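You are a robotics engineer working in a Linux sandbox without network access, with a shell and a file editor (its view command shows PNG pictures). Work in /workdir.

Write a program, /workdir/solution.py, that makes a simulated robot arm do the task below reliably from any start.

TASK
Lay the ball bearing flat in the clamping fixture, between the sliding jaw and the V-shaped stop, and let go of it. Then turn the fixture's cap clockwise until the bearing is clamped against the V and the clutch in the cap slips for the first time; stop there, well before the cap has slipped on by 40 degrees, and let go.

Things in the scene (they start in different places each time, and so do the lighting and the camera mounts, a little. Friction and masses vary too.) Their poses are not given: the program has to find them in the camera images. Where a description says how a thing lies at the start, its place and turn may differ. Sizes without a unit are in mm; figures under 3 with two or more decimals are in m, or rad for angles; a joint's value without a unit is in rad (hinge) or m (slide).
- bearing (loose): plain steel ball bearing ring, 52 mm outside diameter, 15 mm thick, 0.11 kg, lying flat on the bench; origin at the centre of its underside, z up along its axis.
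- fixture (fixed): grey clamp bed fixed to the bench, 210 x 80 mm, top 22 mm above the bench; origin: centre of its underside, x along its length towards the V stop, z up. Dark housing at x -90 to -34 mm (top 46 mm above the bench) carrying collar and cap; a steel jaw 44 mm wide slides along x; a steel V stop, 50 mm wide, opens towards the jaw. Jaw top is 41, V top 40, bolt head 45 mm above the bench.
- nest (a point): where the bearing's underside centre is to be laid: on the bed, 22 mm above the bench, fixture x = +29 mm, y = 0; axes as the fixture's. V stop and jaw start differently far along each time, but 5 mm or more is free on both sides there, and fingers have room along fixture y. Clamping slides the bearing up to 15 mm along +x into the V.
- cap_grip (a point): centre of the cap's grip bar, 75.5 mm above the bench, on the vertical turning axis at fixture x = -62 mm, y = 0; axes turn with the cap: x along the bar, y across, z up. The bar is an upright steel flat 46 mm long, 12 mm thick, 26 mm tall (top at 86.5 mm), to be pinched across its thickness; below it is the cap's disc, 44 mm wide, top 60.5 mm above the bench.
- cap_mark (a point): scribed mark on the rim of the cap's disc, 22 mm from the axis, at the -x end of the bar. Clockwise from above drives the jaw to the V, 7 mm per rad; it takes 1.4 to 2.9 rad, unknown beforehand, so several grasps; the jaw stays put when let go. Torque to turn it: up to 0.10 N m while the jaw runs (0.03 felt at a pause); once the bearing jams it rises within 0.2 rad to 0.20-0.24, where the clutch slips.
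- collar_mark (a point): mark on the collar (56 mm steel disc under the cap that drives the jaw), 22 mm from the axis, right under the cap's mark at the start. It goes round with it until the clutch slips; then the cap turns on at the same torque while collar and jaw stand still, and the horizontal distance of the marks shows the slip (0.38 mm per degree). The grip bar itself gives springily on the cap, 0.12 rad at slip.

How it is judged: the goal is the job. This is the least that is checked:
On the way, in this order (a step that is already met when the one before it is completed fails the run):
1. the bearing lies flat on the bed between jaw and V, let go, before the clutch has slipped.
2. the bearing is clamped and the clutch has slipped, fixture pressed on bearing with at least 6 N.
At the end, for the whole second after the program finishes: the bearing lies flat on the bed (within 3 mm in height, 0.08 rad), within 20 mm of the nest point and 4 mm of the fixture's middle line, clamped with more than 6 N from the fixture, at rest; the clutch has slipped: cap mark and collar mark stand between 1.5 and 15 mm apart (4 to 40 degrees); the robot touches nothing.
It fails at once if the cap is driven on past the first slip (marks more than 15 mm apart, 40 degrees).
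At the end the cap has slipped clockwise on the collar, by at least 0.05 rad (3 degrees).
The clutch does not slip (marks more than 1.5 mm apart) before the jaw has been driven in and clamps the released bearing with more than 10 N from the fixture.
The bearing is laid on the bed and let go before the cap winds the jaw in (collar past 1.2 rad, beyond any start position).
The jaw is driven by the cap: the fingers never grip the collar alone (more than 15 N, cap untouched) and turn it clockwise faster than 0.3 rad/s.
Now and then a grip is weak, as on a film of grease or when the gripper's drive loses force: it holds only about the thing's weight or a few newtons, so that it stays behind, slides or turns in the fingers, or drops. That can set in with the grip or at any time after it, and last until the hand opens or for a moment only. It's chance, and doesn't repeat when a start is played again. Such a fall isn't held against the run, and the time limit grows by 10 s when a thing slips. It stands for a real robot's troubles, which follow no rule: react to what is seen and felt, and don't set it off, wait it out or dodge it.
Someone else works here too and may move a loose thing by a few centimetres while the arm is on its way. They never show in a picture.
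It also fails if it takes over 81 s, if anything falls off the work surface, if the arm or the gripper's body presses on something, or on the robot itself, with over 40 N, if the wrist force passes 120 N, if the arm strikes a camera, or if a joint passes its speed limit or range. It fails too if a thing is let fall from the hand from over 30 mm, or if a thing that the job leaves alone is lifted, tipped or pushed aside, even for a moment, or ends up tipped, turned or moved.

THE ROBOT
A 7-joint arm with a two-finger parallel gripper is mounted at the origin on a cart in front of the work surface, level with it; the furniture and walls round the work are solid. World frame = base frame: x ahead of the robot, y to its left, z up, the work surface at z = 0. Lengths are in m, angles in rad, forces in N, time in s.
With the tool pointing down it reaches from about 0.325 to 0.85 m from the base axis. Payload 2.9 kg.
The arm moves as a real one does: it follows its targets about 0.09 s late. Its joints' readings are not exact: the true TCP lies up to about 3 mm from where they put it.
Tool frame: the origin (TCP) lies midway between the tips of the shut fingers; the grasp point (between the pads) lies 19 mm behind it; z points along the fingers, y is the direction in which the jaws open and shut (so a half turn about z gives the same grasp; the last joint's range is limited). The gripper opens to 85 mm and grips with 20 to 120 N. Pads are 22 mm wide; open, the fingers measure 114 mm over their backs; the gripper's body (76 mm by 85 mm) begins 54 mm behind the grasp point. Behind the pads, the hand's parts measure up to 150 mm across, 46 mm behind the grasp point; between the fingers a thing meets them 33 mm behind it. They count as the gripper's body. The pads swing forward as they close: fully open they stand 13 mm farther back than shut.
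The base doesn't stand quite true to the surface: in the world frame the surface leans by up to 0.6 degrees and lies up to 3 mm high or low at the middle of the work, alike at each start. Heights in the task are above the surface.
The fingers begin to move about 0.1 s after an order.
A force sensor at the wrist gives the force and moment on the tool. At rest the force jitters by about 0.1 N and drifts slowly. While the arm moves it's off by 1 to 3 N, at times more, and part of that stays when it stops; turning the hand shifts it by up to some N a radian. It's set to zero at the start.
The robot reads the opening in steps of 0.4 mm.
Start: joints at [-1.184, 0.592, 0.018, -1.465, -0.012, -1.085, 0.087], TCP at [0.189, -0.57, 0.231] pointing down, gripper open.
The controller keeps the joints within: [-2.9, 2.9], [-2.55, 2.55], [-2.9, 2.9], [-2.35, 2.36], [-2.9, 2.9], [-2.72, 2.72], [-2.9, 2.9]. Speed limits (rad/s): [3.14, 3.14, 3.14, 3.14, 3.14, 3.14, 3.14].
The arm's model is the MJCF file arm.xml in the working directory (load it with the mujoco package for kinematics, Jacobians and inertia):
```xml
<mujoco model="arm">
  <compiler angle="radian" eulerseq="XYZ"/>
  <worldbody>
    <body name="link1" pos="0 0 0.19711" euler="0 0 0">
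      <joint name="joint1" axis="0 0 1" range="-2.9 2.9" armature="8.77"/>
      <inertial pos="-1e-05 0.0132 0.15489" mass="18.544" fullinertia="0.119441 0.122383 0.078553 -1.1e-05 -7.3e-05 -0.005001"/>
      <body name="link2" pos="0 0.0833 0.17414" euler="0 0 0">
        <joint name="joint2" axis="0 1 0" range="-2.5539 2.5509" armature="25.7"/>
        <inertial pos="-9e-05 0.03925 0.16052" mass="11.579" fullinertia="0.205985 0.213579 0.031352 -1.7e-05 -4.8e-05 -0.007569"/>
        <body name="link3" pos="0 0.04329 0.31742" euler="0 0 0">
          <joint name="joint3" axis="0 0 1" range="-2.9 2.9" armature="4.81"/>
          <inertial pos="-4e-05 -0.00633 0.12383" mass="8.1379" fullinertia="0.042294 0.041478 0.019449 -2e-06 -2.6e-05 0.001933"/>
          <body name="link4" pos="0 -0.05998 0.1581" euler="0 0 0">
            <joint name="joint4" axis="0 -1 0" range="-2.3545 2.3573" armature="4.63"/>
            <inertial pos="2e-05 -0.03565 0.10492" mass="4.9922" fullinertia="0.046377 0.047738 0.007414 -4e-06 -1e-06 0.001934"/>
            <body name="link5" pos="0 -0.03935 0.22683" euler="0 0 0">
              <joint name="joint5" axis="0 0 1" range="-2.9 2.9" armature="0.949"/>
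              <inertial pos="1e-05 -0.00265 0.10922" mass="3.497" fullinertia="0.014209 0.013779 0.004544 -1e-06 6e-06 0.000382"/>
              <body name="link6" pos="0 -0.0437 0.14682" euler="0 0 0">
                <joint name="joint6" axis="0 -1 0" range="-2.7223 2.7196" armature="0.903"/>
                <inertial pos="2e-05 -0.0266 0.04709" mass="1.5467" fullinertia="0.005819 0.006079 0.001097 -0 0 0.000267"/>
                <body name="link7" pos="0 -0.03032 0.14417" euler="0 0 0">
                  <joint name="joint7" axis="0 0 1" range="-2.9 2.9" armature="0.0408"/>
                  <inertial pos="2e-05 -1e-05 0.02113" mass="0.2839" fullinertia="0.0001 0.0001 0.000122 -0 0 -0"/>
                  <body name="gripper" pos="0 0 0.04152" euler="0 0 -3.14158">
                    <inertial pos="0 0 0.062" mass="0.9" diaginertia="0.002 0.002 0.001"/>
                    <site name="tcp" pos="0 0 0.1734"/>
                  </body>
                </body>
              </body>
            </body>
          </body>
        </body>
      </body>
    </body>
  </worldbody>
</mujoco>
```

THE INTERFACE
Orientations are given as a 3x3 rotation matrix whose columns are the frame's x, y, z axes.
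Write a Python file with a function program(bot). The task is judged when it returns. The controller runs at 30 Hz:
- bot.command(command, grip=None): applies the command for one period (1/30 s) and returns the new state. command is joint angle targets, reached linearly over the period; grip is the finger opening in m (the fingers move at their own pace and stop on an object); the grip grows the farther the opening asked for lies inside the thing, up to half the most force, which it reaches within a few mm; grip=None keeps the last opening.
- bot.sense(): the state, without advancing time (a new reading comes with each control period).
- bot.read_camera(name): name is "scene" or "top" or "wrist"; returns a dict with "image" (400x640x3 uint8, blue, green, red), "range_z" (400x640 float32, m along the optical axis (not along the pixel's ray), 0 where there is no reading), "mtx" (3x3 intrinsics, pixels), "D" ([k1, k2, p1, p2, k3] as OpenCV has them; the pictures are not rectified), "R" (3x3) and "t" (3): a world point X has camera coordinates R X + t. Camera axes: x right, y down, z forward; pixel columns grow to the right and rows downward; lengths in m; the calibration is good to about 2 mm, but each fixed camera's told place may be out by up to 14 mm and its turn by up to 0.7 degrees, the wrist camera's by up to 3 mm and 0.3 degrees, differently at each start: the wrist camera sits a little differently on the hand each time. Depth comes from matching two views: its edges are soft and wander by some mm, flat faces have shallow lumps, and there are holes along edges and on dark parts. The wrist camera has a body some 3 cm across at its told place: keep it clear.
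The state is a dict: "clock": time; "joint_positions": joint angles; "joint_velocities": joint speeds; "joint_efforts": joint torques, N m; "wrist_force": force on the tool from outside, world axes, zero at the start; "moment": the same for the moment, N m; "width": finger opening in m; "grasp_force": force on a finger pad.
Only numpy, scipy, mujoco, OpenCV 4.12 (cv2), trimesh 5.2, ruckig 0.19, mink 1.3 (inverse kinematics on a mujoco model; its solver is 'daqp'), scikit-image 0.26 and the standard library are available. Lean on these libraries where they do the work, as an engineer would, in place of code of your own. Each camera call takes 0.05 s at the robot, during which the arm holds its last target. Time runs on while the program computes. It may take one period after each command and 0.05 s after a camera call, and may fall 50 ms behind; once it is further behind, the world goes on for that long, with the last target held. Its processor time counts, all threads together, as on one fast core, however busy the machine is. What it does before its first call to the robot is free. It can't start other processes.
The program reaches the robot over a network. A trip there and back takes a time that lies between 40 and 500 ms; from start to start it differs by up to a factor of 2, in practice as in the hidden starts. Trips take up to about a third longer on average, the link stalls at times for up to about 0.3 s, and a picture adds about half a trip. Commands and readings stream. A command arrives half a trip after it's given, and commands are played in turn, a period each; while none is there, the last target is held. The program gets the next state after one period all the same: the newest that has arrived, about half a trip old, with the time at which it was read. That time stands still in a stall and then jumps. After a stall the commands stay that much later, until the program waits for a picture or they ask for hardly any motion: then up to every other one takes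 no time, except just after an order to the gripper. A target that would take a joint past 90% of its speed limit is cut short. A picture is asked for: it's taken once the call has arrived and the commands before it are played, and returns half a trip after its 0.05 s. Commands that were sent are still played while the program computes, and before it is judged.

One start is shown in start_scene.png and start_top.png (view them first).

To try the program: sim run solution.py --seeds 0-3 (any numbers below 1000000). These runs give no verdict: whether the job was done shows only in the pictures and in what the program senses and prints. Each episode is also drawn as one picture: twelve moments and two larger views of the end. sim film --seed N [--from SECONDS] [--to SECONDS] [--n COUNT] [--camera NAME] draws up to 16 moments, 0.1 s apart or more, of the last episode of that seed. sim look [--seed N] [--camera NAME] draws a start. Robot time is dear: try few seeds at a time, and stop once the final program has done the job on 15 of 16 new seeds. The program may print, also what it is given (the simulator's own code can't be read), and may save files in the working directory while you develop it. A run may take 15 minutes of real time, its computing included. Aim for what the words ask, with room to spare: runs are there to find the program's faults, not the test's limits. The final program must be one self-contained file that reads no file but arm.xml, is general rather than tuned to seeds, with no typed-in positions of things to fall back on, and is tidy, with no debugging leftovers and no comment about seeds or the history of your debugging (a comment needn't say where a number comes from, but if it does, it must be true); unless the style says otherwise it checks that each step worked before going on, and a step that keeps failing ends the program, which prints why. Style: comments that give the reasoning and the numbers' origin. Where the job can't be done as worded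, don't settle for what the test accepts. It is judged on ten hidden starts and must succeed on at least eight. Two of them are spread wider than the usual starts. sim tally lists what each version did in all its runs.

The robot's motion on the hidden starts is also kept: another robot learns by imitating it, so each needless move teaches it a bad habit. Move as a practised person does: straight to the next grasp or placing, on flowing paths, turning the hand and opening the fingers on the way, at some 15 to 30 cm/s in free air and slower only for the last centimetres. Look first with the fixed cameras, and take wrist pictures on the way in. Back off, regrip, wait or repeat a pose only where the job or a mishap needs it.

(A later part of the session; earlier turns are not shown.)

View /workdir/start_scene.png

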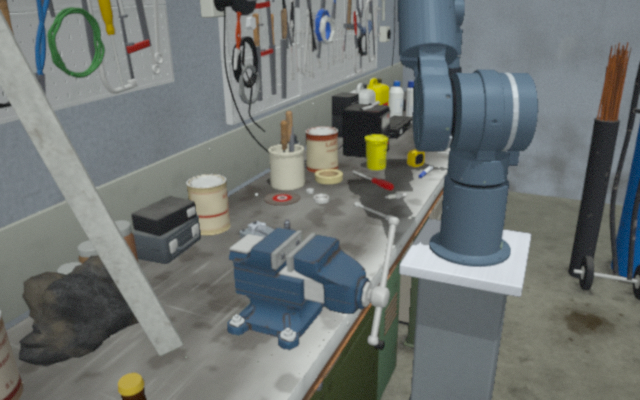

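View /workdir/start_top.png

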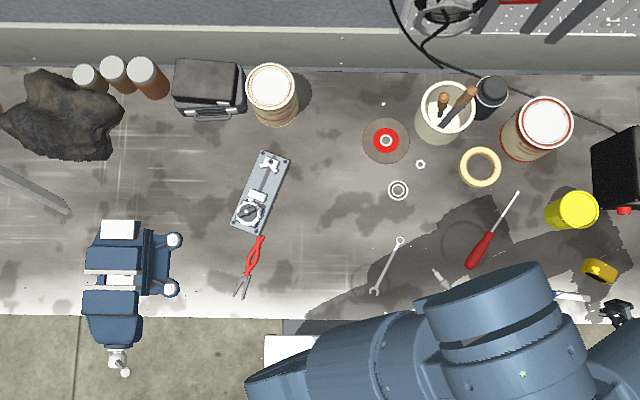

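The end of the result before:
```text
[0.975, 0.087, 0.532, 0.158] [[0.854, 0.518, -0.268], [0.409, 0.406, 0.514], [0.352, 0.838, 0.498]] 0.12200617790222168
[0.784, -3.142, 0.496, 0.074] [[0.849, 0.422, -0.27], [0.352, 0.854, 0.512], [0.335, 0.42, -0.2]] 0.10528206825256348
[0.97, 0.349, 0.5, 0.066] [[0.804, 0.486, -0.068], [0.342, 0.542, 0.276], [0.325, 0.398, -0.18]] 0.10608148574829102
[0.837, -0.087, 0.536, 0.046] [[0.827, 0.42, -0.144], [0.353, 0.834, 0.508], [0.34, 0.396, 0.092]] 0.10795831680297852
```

```bash
cd /workdir; python - <<'E'
s=open('dev/base.py').read()
s=s.replace("r=cv2.matchTemplate(np.clip(H,-.01,.09),T,cv2.TM_CCOEFF_NORMED); _,m,_,l=cv2.minMaxLoc(r)",
"M=((abs(x)<.115)&(abs(y)<.052)).astype(np.float32); r=cv2.matchTemplate(H,T,cv2.TM_SQDIFF,mask=M); m,_,l,_=cv2.minMaxLoc(r); m=-1000*np.sqrt(m/M.sum())")
s=s.replace("fx=max(best)","fx=max(best); print('runner-up',max(b for b in best if abs(wrap(b[1]-fx[1]))>.6)[0])")
open('dev/base.py','w').write(s)
E
python -c "
from dev.base import *
import glob,pickle,time
for f in sorted(glob.glob('data/start*')):
    d=pickle.load(open(f,'rb')); t=time.time(); print(*[np.round(a,3).tolist() for a in survey(Picture(d['top']))],time.time()-t)
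"
cat dev/base.py dev/survey_main.py > dev/sv.py; sim run dev/sv.py --seeds 1-3
```

```text
runner-up -15.529503
[-4.446, 0.087, 0.532, 0.158] [[0.854, 0.518, -0.268], [0.409, 0.406, 0.514], [0.352, 0.838, 0.498]] 0.26128053665161133
runner-up -15.288849
[-4.481, -0.349, 0.604, 0.058] [[0.849, 0.422, -0.27], [0.352, 0.854, 0.512], [0.335, 0.42, -0.2]] 0.25109076499938965
runner-up -14.756438
[-4.481, 0.349, 0.5, 0.066] [[0.804, 0.486, -0.068], [0.342, 0.542, 0.276], [0.325, 0.398, -0.18]] 0.2508871555328369
runner-up -15.982151
[-7.586, -0.436, 0.528, 0.026] [[0.827, 0.42, -0.144], [0.353, 0.834, 0.508], [0.34, 0.396, 0.092]] 0.24883031845092773
seed 1: ran (13.28 s, 0.3 s of it while the program computed)
  peaks (forces smoothed over 0.04 s; joint_speed as a share of its limit): {'wrist_N': 2.55, 'joint_speed': 0.56}
  printed:
    runner-up -14.756438
    -4.4814296 0.34906585039886195 [0.5   0.066] (np.float64(0.4860000000000002), np.float64(-0.06799999999999962))
seed 2: ran (13.41 s, 0.31 s of it while the program computed)
  peaks (forces smoothed over 0.04 s; joint_speed as a share of its limit): {'wrist_N': 2.21, 'joint_speed': 0.56}; upsets: ['bearing was moved 19 mm at 2.0 s']
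  printed:
    runner-up -15.288849
    -4.481492 -0.34906585039886906 [0.604 0.058] (np.float64(0.42200000000000015), np.float64(-0.2699999999999998))
seed 3: ran (13.91 s, 0.29 s of it while the program computed)
  peaks (forces smoothed over 0.04 s; joint_speed as a share of its limit): {'wrist_N': 2.61, 'joint_speed': 0.56}; upsets: ['bearing was moved 25 mm at 1.8 s']
  printed:
    runner-up -15.529503
    -4.4457703 0.08726646259971282 [0.532 0.158] (np.float64(0.5180000000000002), np.float64(-0.2679999999999998))
seed 1 drawn, picture: /workdir/pics/film_7_1.png
seed 2 drawn, picture: /workdir/pics/film_7_2.png
seed 3 drawn, picture: /workdir/pics/film_7_3.png
3 run
```

```bash
cd /workdir; ls data; python -c "
from dev.u import *
for k,f in enumerate(sorted(glob.glob('data/sv*'))):
    d=pickle.load(open(f,'rb')); rows=[]
    for n in ['b12_0','b05','n11','c14','c13r','c10r']:
        c=d[n][0]; X=cloud(c); rows.append(np.hstack([c['image'],col(X[...,2],-0.01,0.1,c['range_z']>0)]))
    cv2.imwrite(f'm{k}.png',np.vstack(rows[:3])); cv2.imwrite(f'n{k}.png',np.vstack(rows[3:]))
"
```

View /workdir/m0.png

View /workdir/n0.png

```text
start_13878428.pkl
start_13878453.pkl
start_13878718.pkl
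start_13878740.pkl
sv_0.500_0.066.pkl
sv_0.532_0.158.pkl
sv_0.604_0.058.pkl
```

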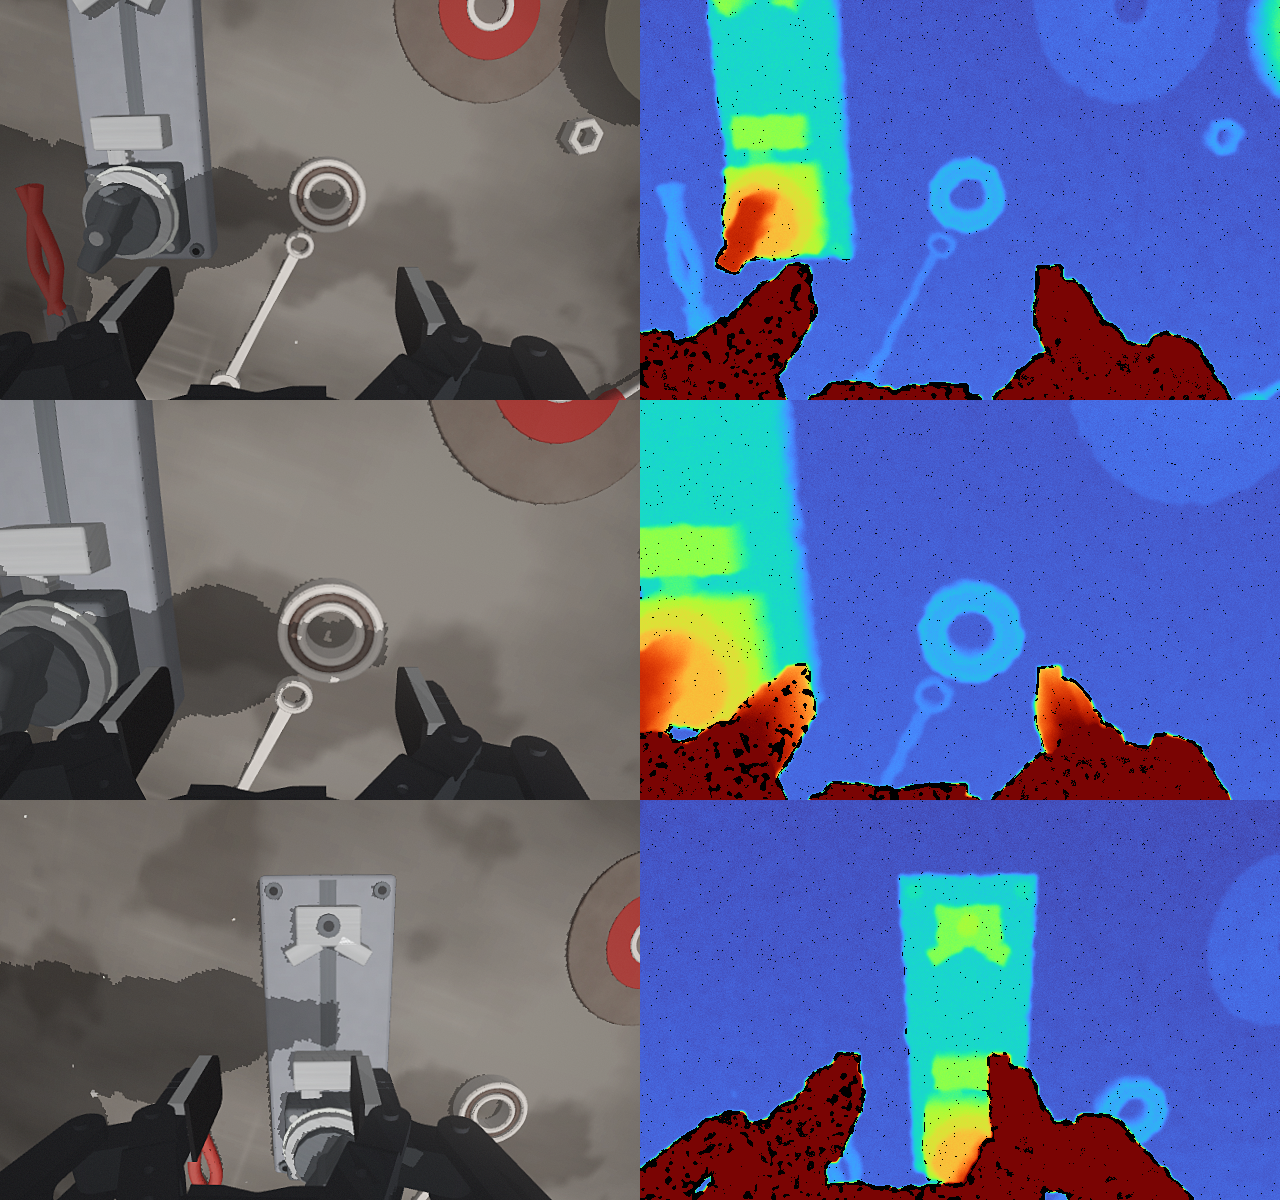

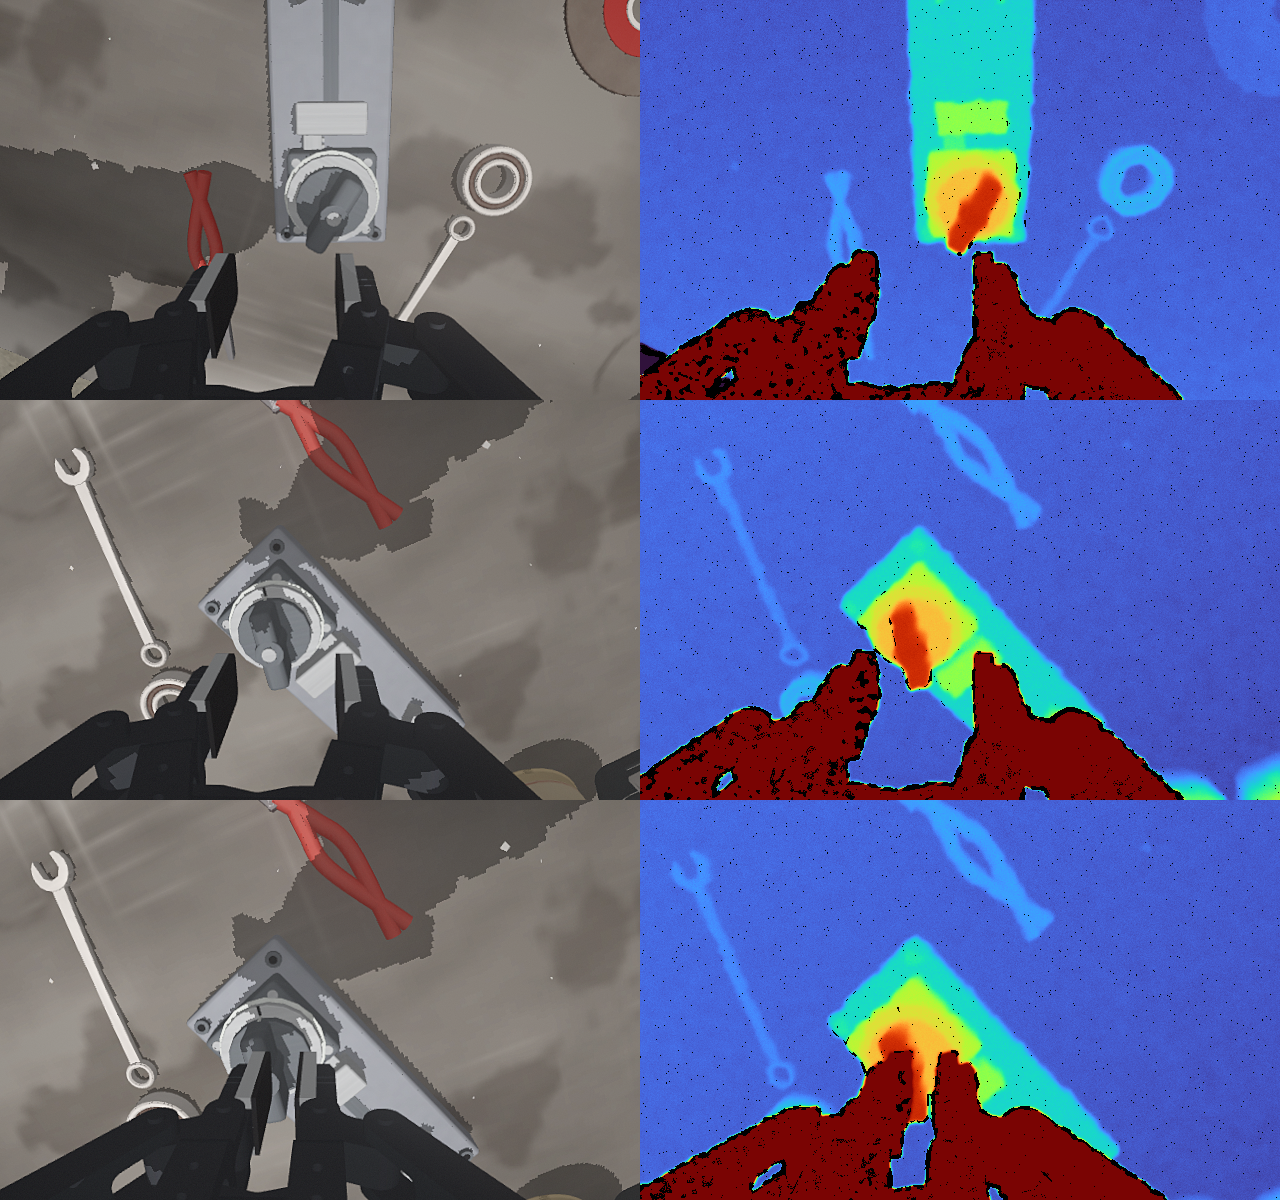

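```bash
cd /workdir; python -c "
from dev.u import *
from dev.base import *
rows=[];r2=[]
for k,f in enumerate(sorted(glob.glob('data/sv*'))):
    d=pickle.load(open(f,'rb'))
    rows.append(np.hstack([cv2.resize(d[n][0]['image'][130:310,190:400],None,fx=3,fy=3,interpolation=cv2.INTER_CUBIC) for n in ['c13r','c10r']]+[cv2.resize(d['c14'][0]['image'][90:270,230:430],None,fx=3,fy=3,interpolation=cv2.INTER_CUBIC)]))
    for n in ['b12_0','b12','b05_0','b05','n11','c14','c13r','c10r']:
        p=Picture(d[n][0]); X=p.cloud(2); pl=fit_plane(X[abs(X[:,2])<.012],(.005,.002,.001)); c=d[n][1]
        print(n,np.round(pl[:2],4),round(pl@[.5,0,1]*1000,1), np.round((-p.R.T@p.t-c[:3])*1000,1), d[n][2]['width'])
cv2.imwrite('m.png',np.vstack(rows))
"
```

View /workdir/m.png

```text
b12_0 [-0.0098 -0.0013] 2.0 [ 75.3  16.3 147.5] 0.08558
b12 [-0.0098 -0.0013] 2.0 [ 75.1  13.8 143.4] 0.08558
b05_0 [-0.0088 -0.0018] 2.1 [ 75.7  14.5 140.4] 0.08558
b05 [-0.009  -0.0018] 2.0 [ 73.9  14.2 140.6] 0.08558
n11 [-0.011 -0.002] 1.6 [ 74.5  13.9 143.1] 0.052126000000000006
c14 [-0.0107 -0.0023] 1.5 [ 73.8  14.9 140.9] 0.040067000000000005
c13r [-0.0083 -0.0039] 1.8 [-64.1  39.1 143.1] 0.040067000000000005
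c10r [-0.0081 -0.0042] 1.9 [-64.7  39.7 141.8] 0.012059
b12_0 [-0.0089  0.001 ] 4.3 [ 77.1  -2.1 145.3] 0.08558
b12 [-0.0087  0.0009] 4.3 [ 76.   -6.2 143.5] 0.08558
b05_0 [-0.009   0.0008] 4.1 [ 76.2  -5.4 140.2] 0.08558
b05 [-0.009   0.0007] 4.1 [ 75.2  -5.4 140.8] 0.08558
n11 [-0.0114 -0.0005] 2.4 [ 75.7  -6.  142.9] 0.052126000000000006
c14 [-0.0114 -0.0011] 2.4 [ 74.7  -3.8 140.9] 0.040067000000000005
c13r [-0.0096 -0.0053] 3.1 [-51.4  54.8 142.8] 0.040067000000000005
c10r [-0.0094 -0.0055] 3.2 [-52.8  54.8 141.8] 0.012059
b12_0 [-0.0086 -0.0036] -0.2 [ 69.3 -35.8 147.5] 0.08558
b12 [-0.0087 -0.0037] -0.2 [ 63.9 -36.1 141.5] 0.08558
b05_0 [-0.0088 -0.004 ] 0.1 [ 67.9 -37.5 140.6] 0.08558
b05 [-0.0088 -0.004 ] 0.1 [ 65.9 -36.9 140.5] 0.08558
n11 [-0.0084 -0.0058] -0.3 [ 66.9 -37.4 144.4] 0.052126000000000006
c14 [-0.0104 -0.0046] -0.3 [ 65.6 -35.  140.8] 0.040067000000000005
c13r [-0.007  -0.0009] -0.7 [-23.4  71.3 143.5] 0.040067000000000005
c10r [-0.0068 -0.0013] -0.5 [-25.   71.7 141.6] 0.012059
```

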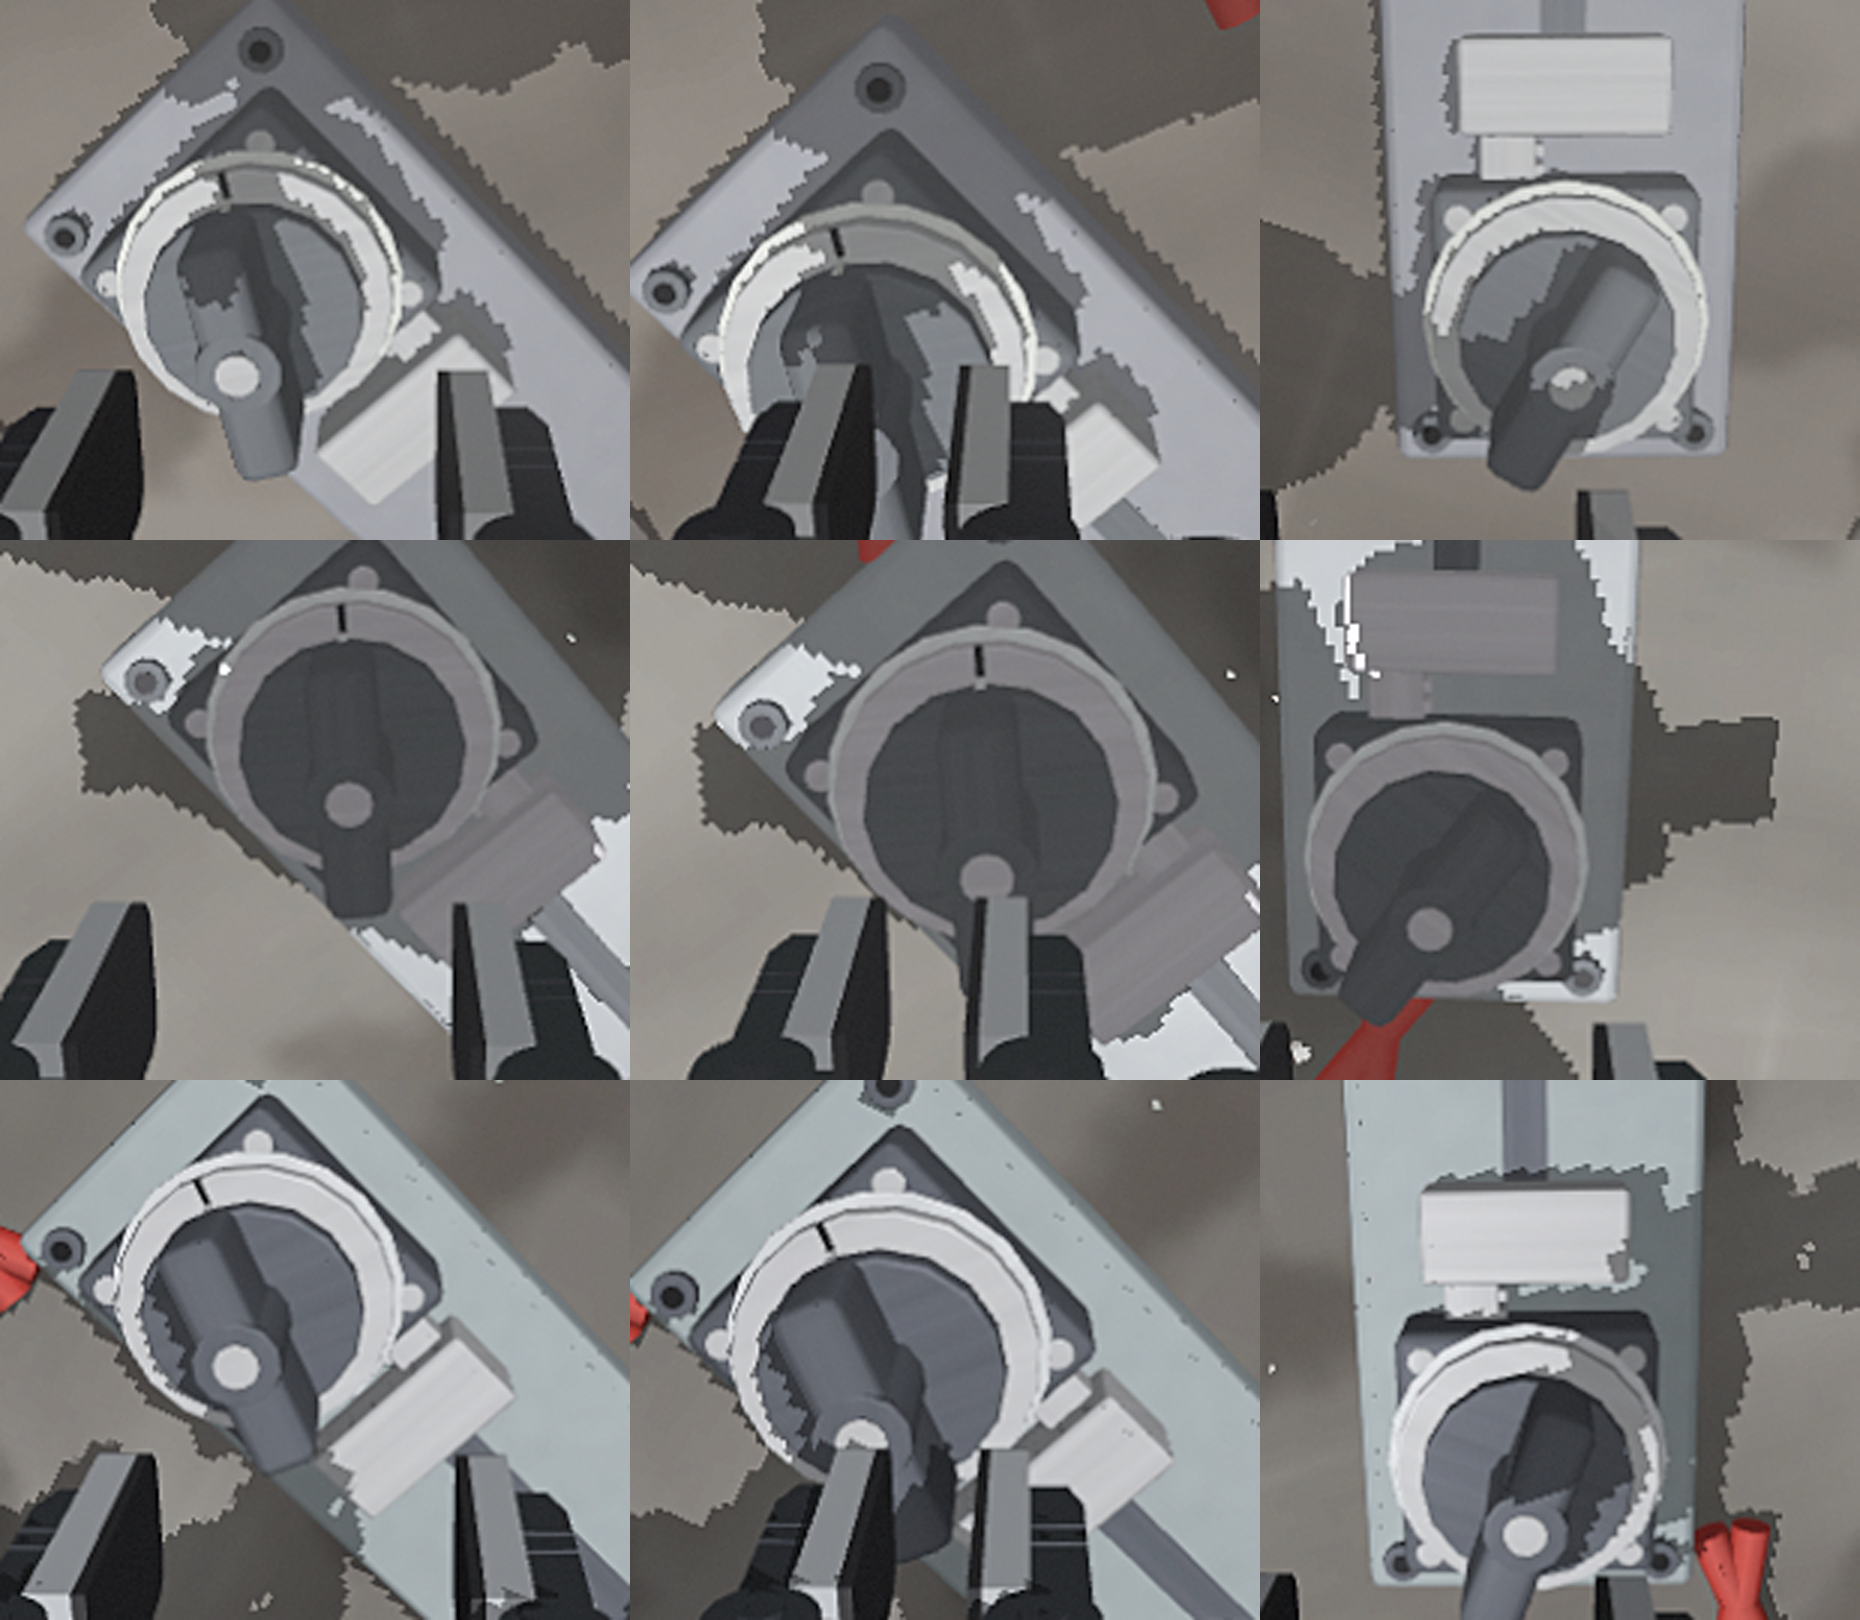

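```bash
cd /workdir; cat >> dev/u.py <<'E'
def plot(series,W=1400,H=220):
    """series: list of (title, t, Y[n,k])"""
    out=[]; cols=[(0,0,220),(0,150,0),(220,0,0),(0,150,200),(150,0,150),(100,100,100),(0,0,0)]
    for title,t,Y in series:
        t=np.asarray(t);Y=np.asarray(Y,float).reshape(len(t),-1); im=np.full((H,W,3),255,np.uint8)
        lo,hi=np.nanmin(Y),np.nanmax(Y); hi+=1e-9
        fx=lambda t_:(60+(t_-t[0])/(t[-1]-t[0])*(W-70)); fy=lambda y:H-15-(y-lo)/(hi-lo)*(H-35)
        for y in np.linspace(lo,hi,5): cv2.line(im,(60,int(fy(y))),(W,int(fy(y))),(225,)*3); cv2.putText(im,f'{y:.3g}',(2,int(fy(y))+4),0,.4,(0,0,0))
        if lo<0<hi: cv2.line(im,(60,int(fy(0))),(W,int(fy(0))),(170,)*3)
        for x in np.arange(np.ceil(t[0]),t[-1]): cv2.line(im,(int(fx(x)),15),(int(fx(x)),H-15),(225,)*3); cv2.putText(im,f'{x:.0f}',(int(fx(x))-4,H-3),0,.4,(0,0,0))
        for k in range(Y.shape[1]): cv2.polylines(im,[np.c_[fx(t),fy(Y[:,k])].astype(np.int32)],False,cols[k],1,cv2.LINE_AA)
        cv2.putText(im,title,(70,13),0,.5,(0,0,0)); out.append(im)
    return np.vstack(out)
import mujoco
_m=mujoco.MjModel.from_xml_path('arm.xml');_d=mujoco.MjData(_m)
def fk(q):
    _d.qpos[:]=q; mujoco.mj_kinematics(_m,_d); R=_d.site_xmat[0].reshape(3,3)
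    return np.r_[_d.site_xpos[0],np.arctan2(R[1,0],R[0,0])]
E
python -c "
from dev.u import *
from dev.base import *
fs=sorted(glob.glob('data/sv*'))
d=pickle.load(open(fs[0],'rb')); L=d['log']; t=[l[2]['clock'] for l in L]
P=np.array([l[0] for l in L]); M=np.array([fk(l[2]['joint_positions']) for l in L])
cv2.imwrite('m.png',plot([('err mm',t,np.clip((M-P)[:,:3]*1000,-6,6)),('qerr',t,np.clip([l[2]['joint_positions']-l[1] for l in L],-.01,.01)),('F',t,[l[2]['wrist_force'] for l in L]),('M',t,[l[2]['moment'] for l in L]),('Mz',t,[l[2]['moment'][2] for l in L]),('pose',t,P)]))
rows=[]
for f in fs:
    d=pickle.load(open(f,'rb')); F,yaw,b=d['est']; r=[]
    for n in ['n11','c14']:
        p=Picture(d[n][0]); X=p.cloud(); pl=fit_plane(X[abs(X[:,2])<.012],(.005,.002,.001)); X[:,2]-=X[:,:2]@pl[:2]+pl[2]
        X=X[X[:,2]<.1]; X=X[np.argsort(X[:,2])]; c,s=np.cos(yaw),np.sin(yaw); xy=(X[:,:2]-F)@np.array([[c,-s],[s,c]])
        im=np.zeros((140,260),np.float32)-1; i=np.round(xy*1000+[130,70]).astype(int); ok=((i>=0)&(i<[260,140])).all(1); im[i[ok,1],i[ok,0]]=X[ok,2]
        r.append(cv2.resize(col(im,0,.09,im>-1)[::-1],None,fx=3,fy=3,interpolation=0))
    rows.append(np.hstack(r))
cv2.imwrite('m2.png',np.vstack(rows))
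"
```

View /workdir/m.png

View /workdir/m2.png

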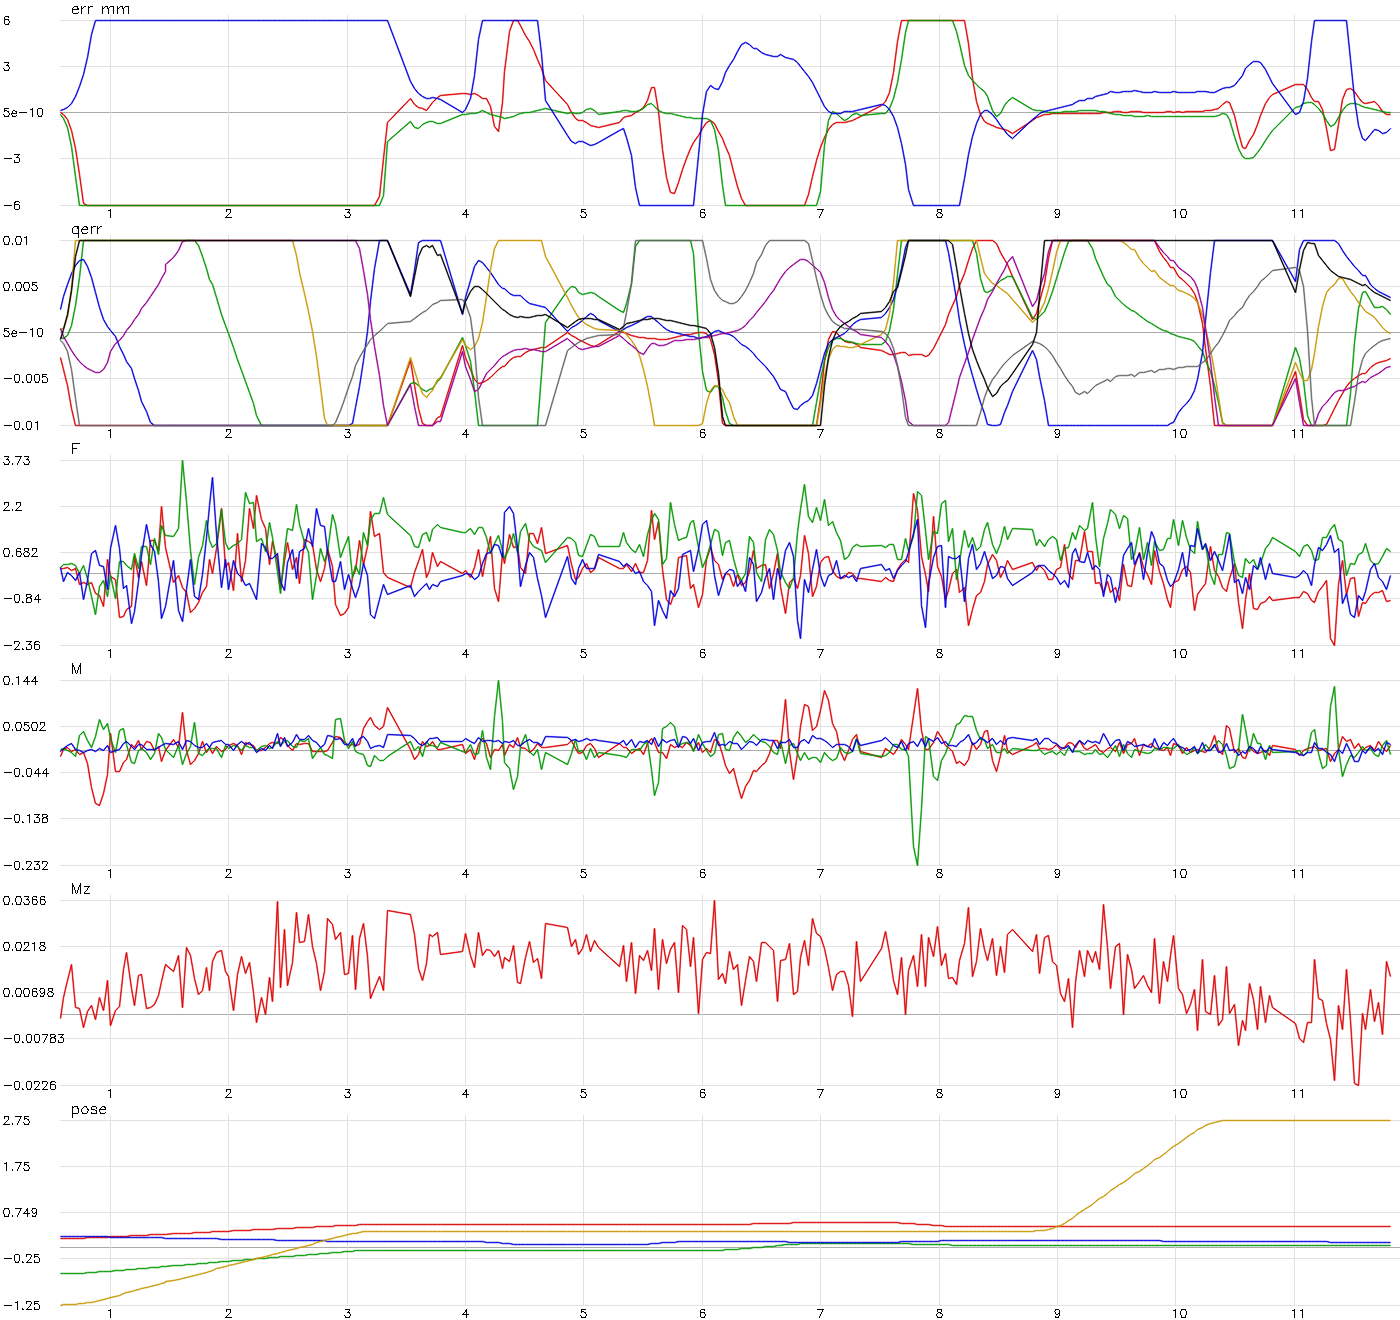

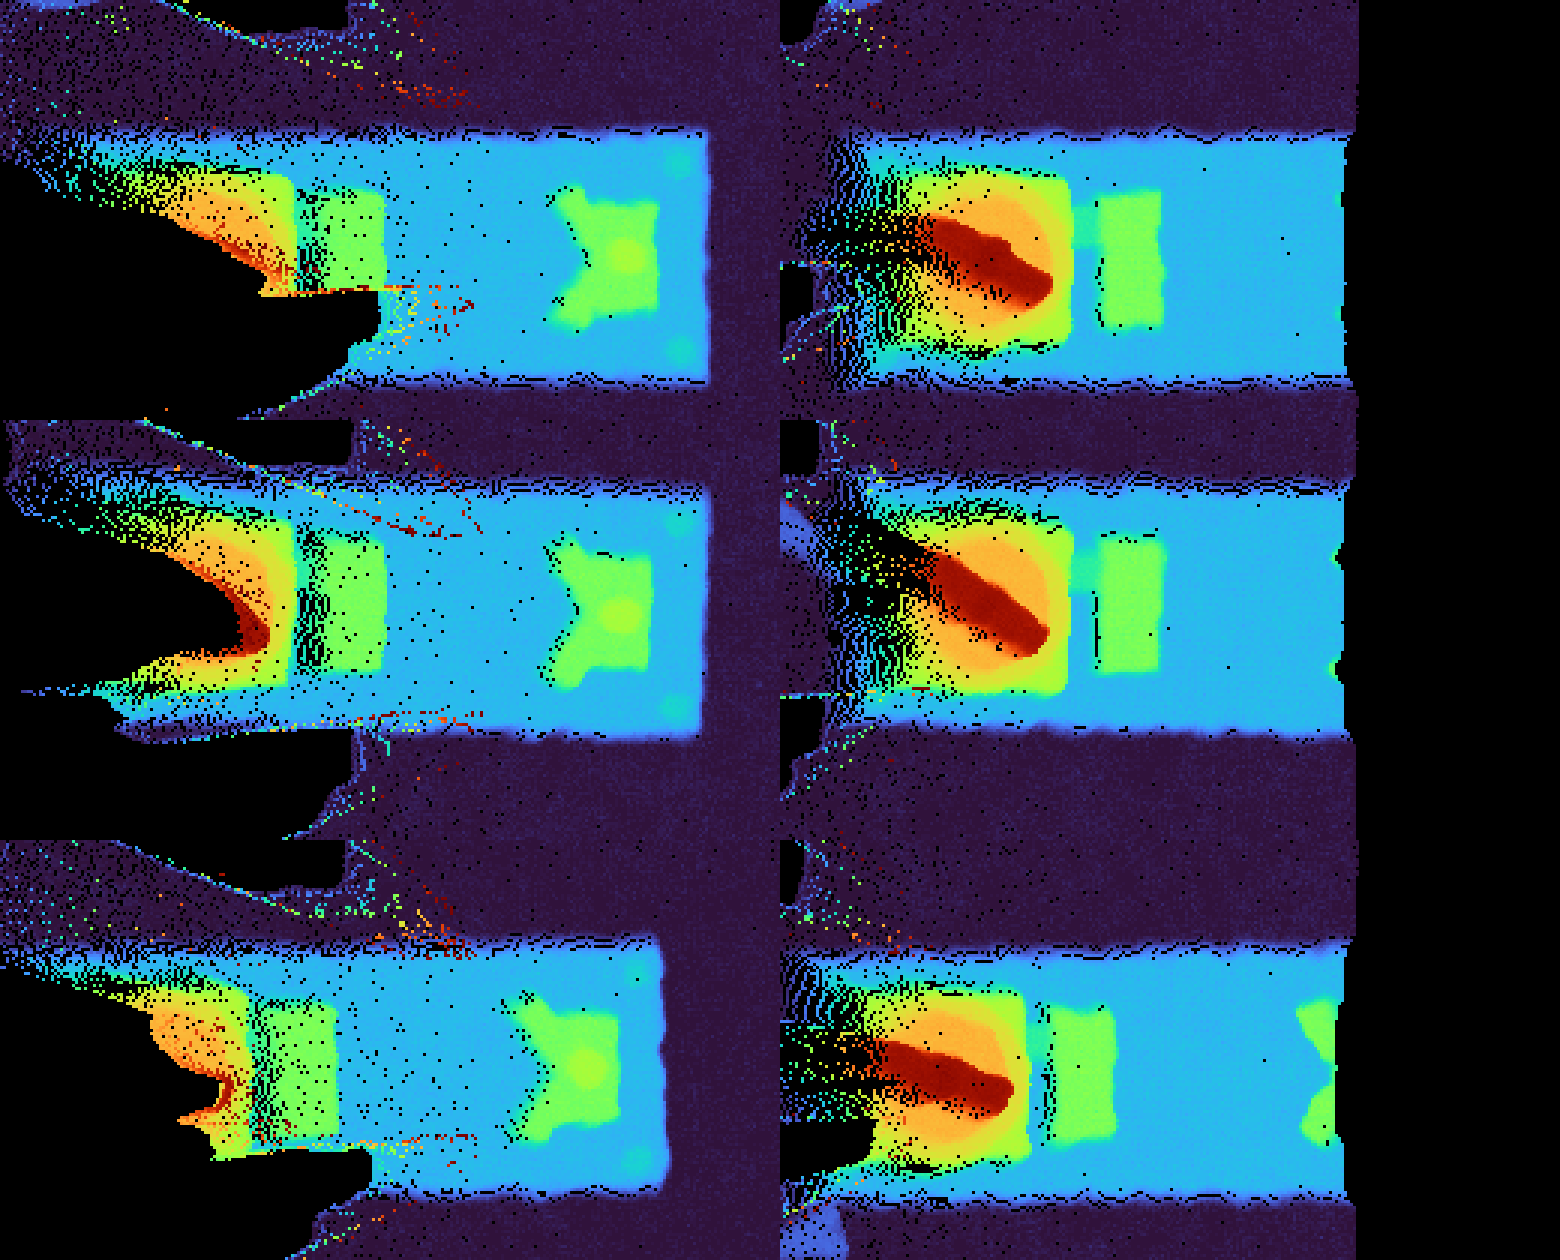

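```bash
cd /workdir; cat > dev/ns.py <<'E'
from dev.base import *
m=mujoco.MjModel.from_xml_path('arm.xml'); cfg=mink.Configuration(m)
task=mink.FrameTask('tcp','site',1.,1.); post=mink.PostureTask(m,[0,0,1,0,0,0,0])
for p in [(.44,.05,.066),(.55,.08,.066),(.47,.16,.066),(.38,-.1,0),(.7,.1,.02)]:
  for q3 in [-.6,-.3,0,.3,.6]:
    cfg.update(np.array([0,.3,0,-1.9,0,-.9,0.])); post.set_target(np.array([0,0,q3,0,0,0,0.]))
    task.set_target(mink.SE3.from_rotation_and_translation(mink.SO3.from_matrix(tool_rotation(0)),np.array(p)))
    for _ in range(30): cfg.integrate_inplace(mink.solve_ik(cfg,[task,post],DT,'daqp',damping=1e-3),DT)
    print(p,np.round(cfg.q,2),np.abs(task.compute_error(cfg)).max().round(4))
E
python -m dev.ns
```

```text
(0.44, 0.05, 0.066) [ 0.58  0.9  -0.6  -1.8   0.76 -0.7  -0.45] 0.0
(0.44, 0.05, 0.066) [ 0.42  0.73 -0.3  -1.92  0.39 -0.55 -0.14] 0.0
(0.44, 0.05, 0.066) [ 0.22  0.61  0.   -2.07 -0.   -0.46  0.22] 0.0
(0.44, 0.05, 0.066) [-0.02  0.54  0.3  -2.22 -0.37 -0.43  0.58] 0.0
(0.44, 0.05, 0.066) [-0.27  0.5   0.6  -2.35 -0.67 -0.45  0.89] 0.0
(0.55, 0.08, 0.066) [ 0.54  1.02 -0.6  -1.47  0.69 -0.86 -0.29] 0.0
(0.55, 0.08, 0.066) [ 0.41  0.87 -0.3  -1.59  0.34 -0.74 -0.05] 0.0
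(0.55, 0.08, 0.066) [ 0.23  0.75 -0.   -1.73 -0.   -0.66  0.23] 0.0
(0.55, 0.08, 0.066) [ 0.01  0.67  0.3  -1.87 -0.31 -0.64  0.51] 0.0
(0.55, 0.08, 0.066) [-0.21  0.64  0.6  -2.01 -0.58 -0.67  0.76] 0.0
(0.47, 0.16, 0.066) [ 0.76  0.95 -0.6  -1.65  0.72 -0.77 -0.17] 0.0
(0.47, 0.16, 0.066) [ 0.62  0.79 -0.3  -1.77  0.36 -0.64  0.11] 0.0
(0.47, 0.16, 0.066) [ 0.42  0.67 -0.   -1.91 -0.   -0.56  0.42] 0.0
(0.47, 0.16, 0.066) [ 0.2   0.6   0.3  -2.06 -0.34 -0.53  0.74] 0.0
(0.47, 0.16, 0.066) [-0.04  0.57  0.6  -2.19 -0.61 -0.55  1.02] 0.0
(0.38, -0.1, 0) [ 0.2   1.01 -0.6  -1.9   1.05 -0.58 -1.12] 0.0
(0.38, -0.1, 0) [ 0.05  0.85 -0.3  -2.02  0.66 -0.37 -0.78] 0.0
(0.38, -0.1, 0) [-0.14  0.73 -0.   -2.21 -0.   -0.2  -0.14] 0.0
(0.38, -0.1, 0) [-0.43  0.64  0.3  -2.35 -0.78 -0.25  0.58] 0.0228
(0.38, -0.1, 0) [-0.67  0.64  0.59 -2.35 -0.95 -0.42  0.74] 0.0532
(0.7, 0.1, 0.02) [ 0.41  1.29 -0.6  -0.95  0.67 -1.07 -0.14] 0.0
(0.7, 0.1, 0.02) [ 0.33  1.16 -0.3  -1.06  0.33 -0.97  0.02] 0.0
(0.7, 0.1, 0.02) [ 0.21  1.05  0.   -1.19 -0.   -0.91  0.21] 0.0
(0.7, 0.1, 0.02) [ 0.04  0.97  0.3  -1.34 -0.32 -0.88  0.42] 0.0
(0.7, 0.1, 0.02) [-0.15  0.94  0.6  -1.48 -0.61 -0.91  0.64] 0.0
```

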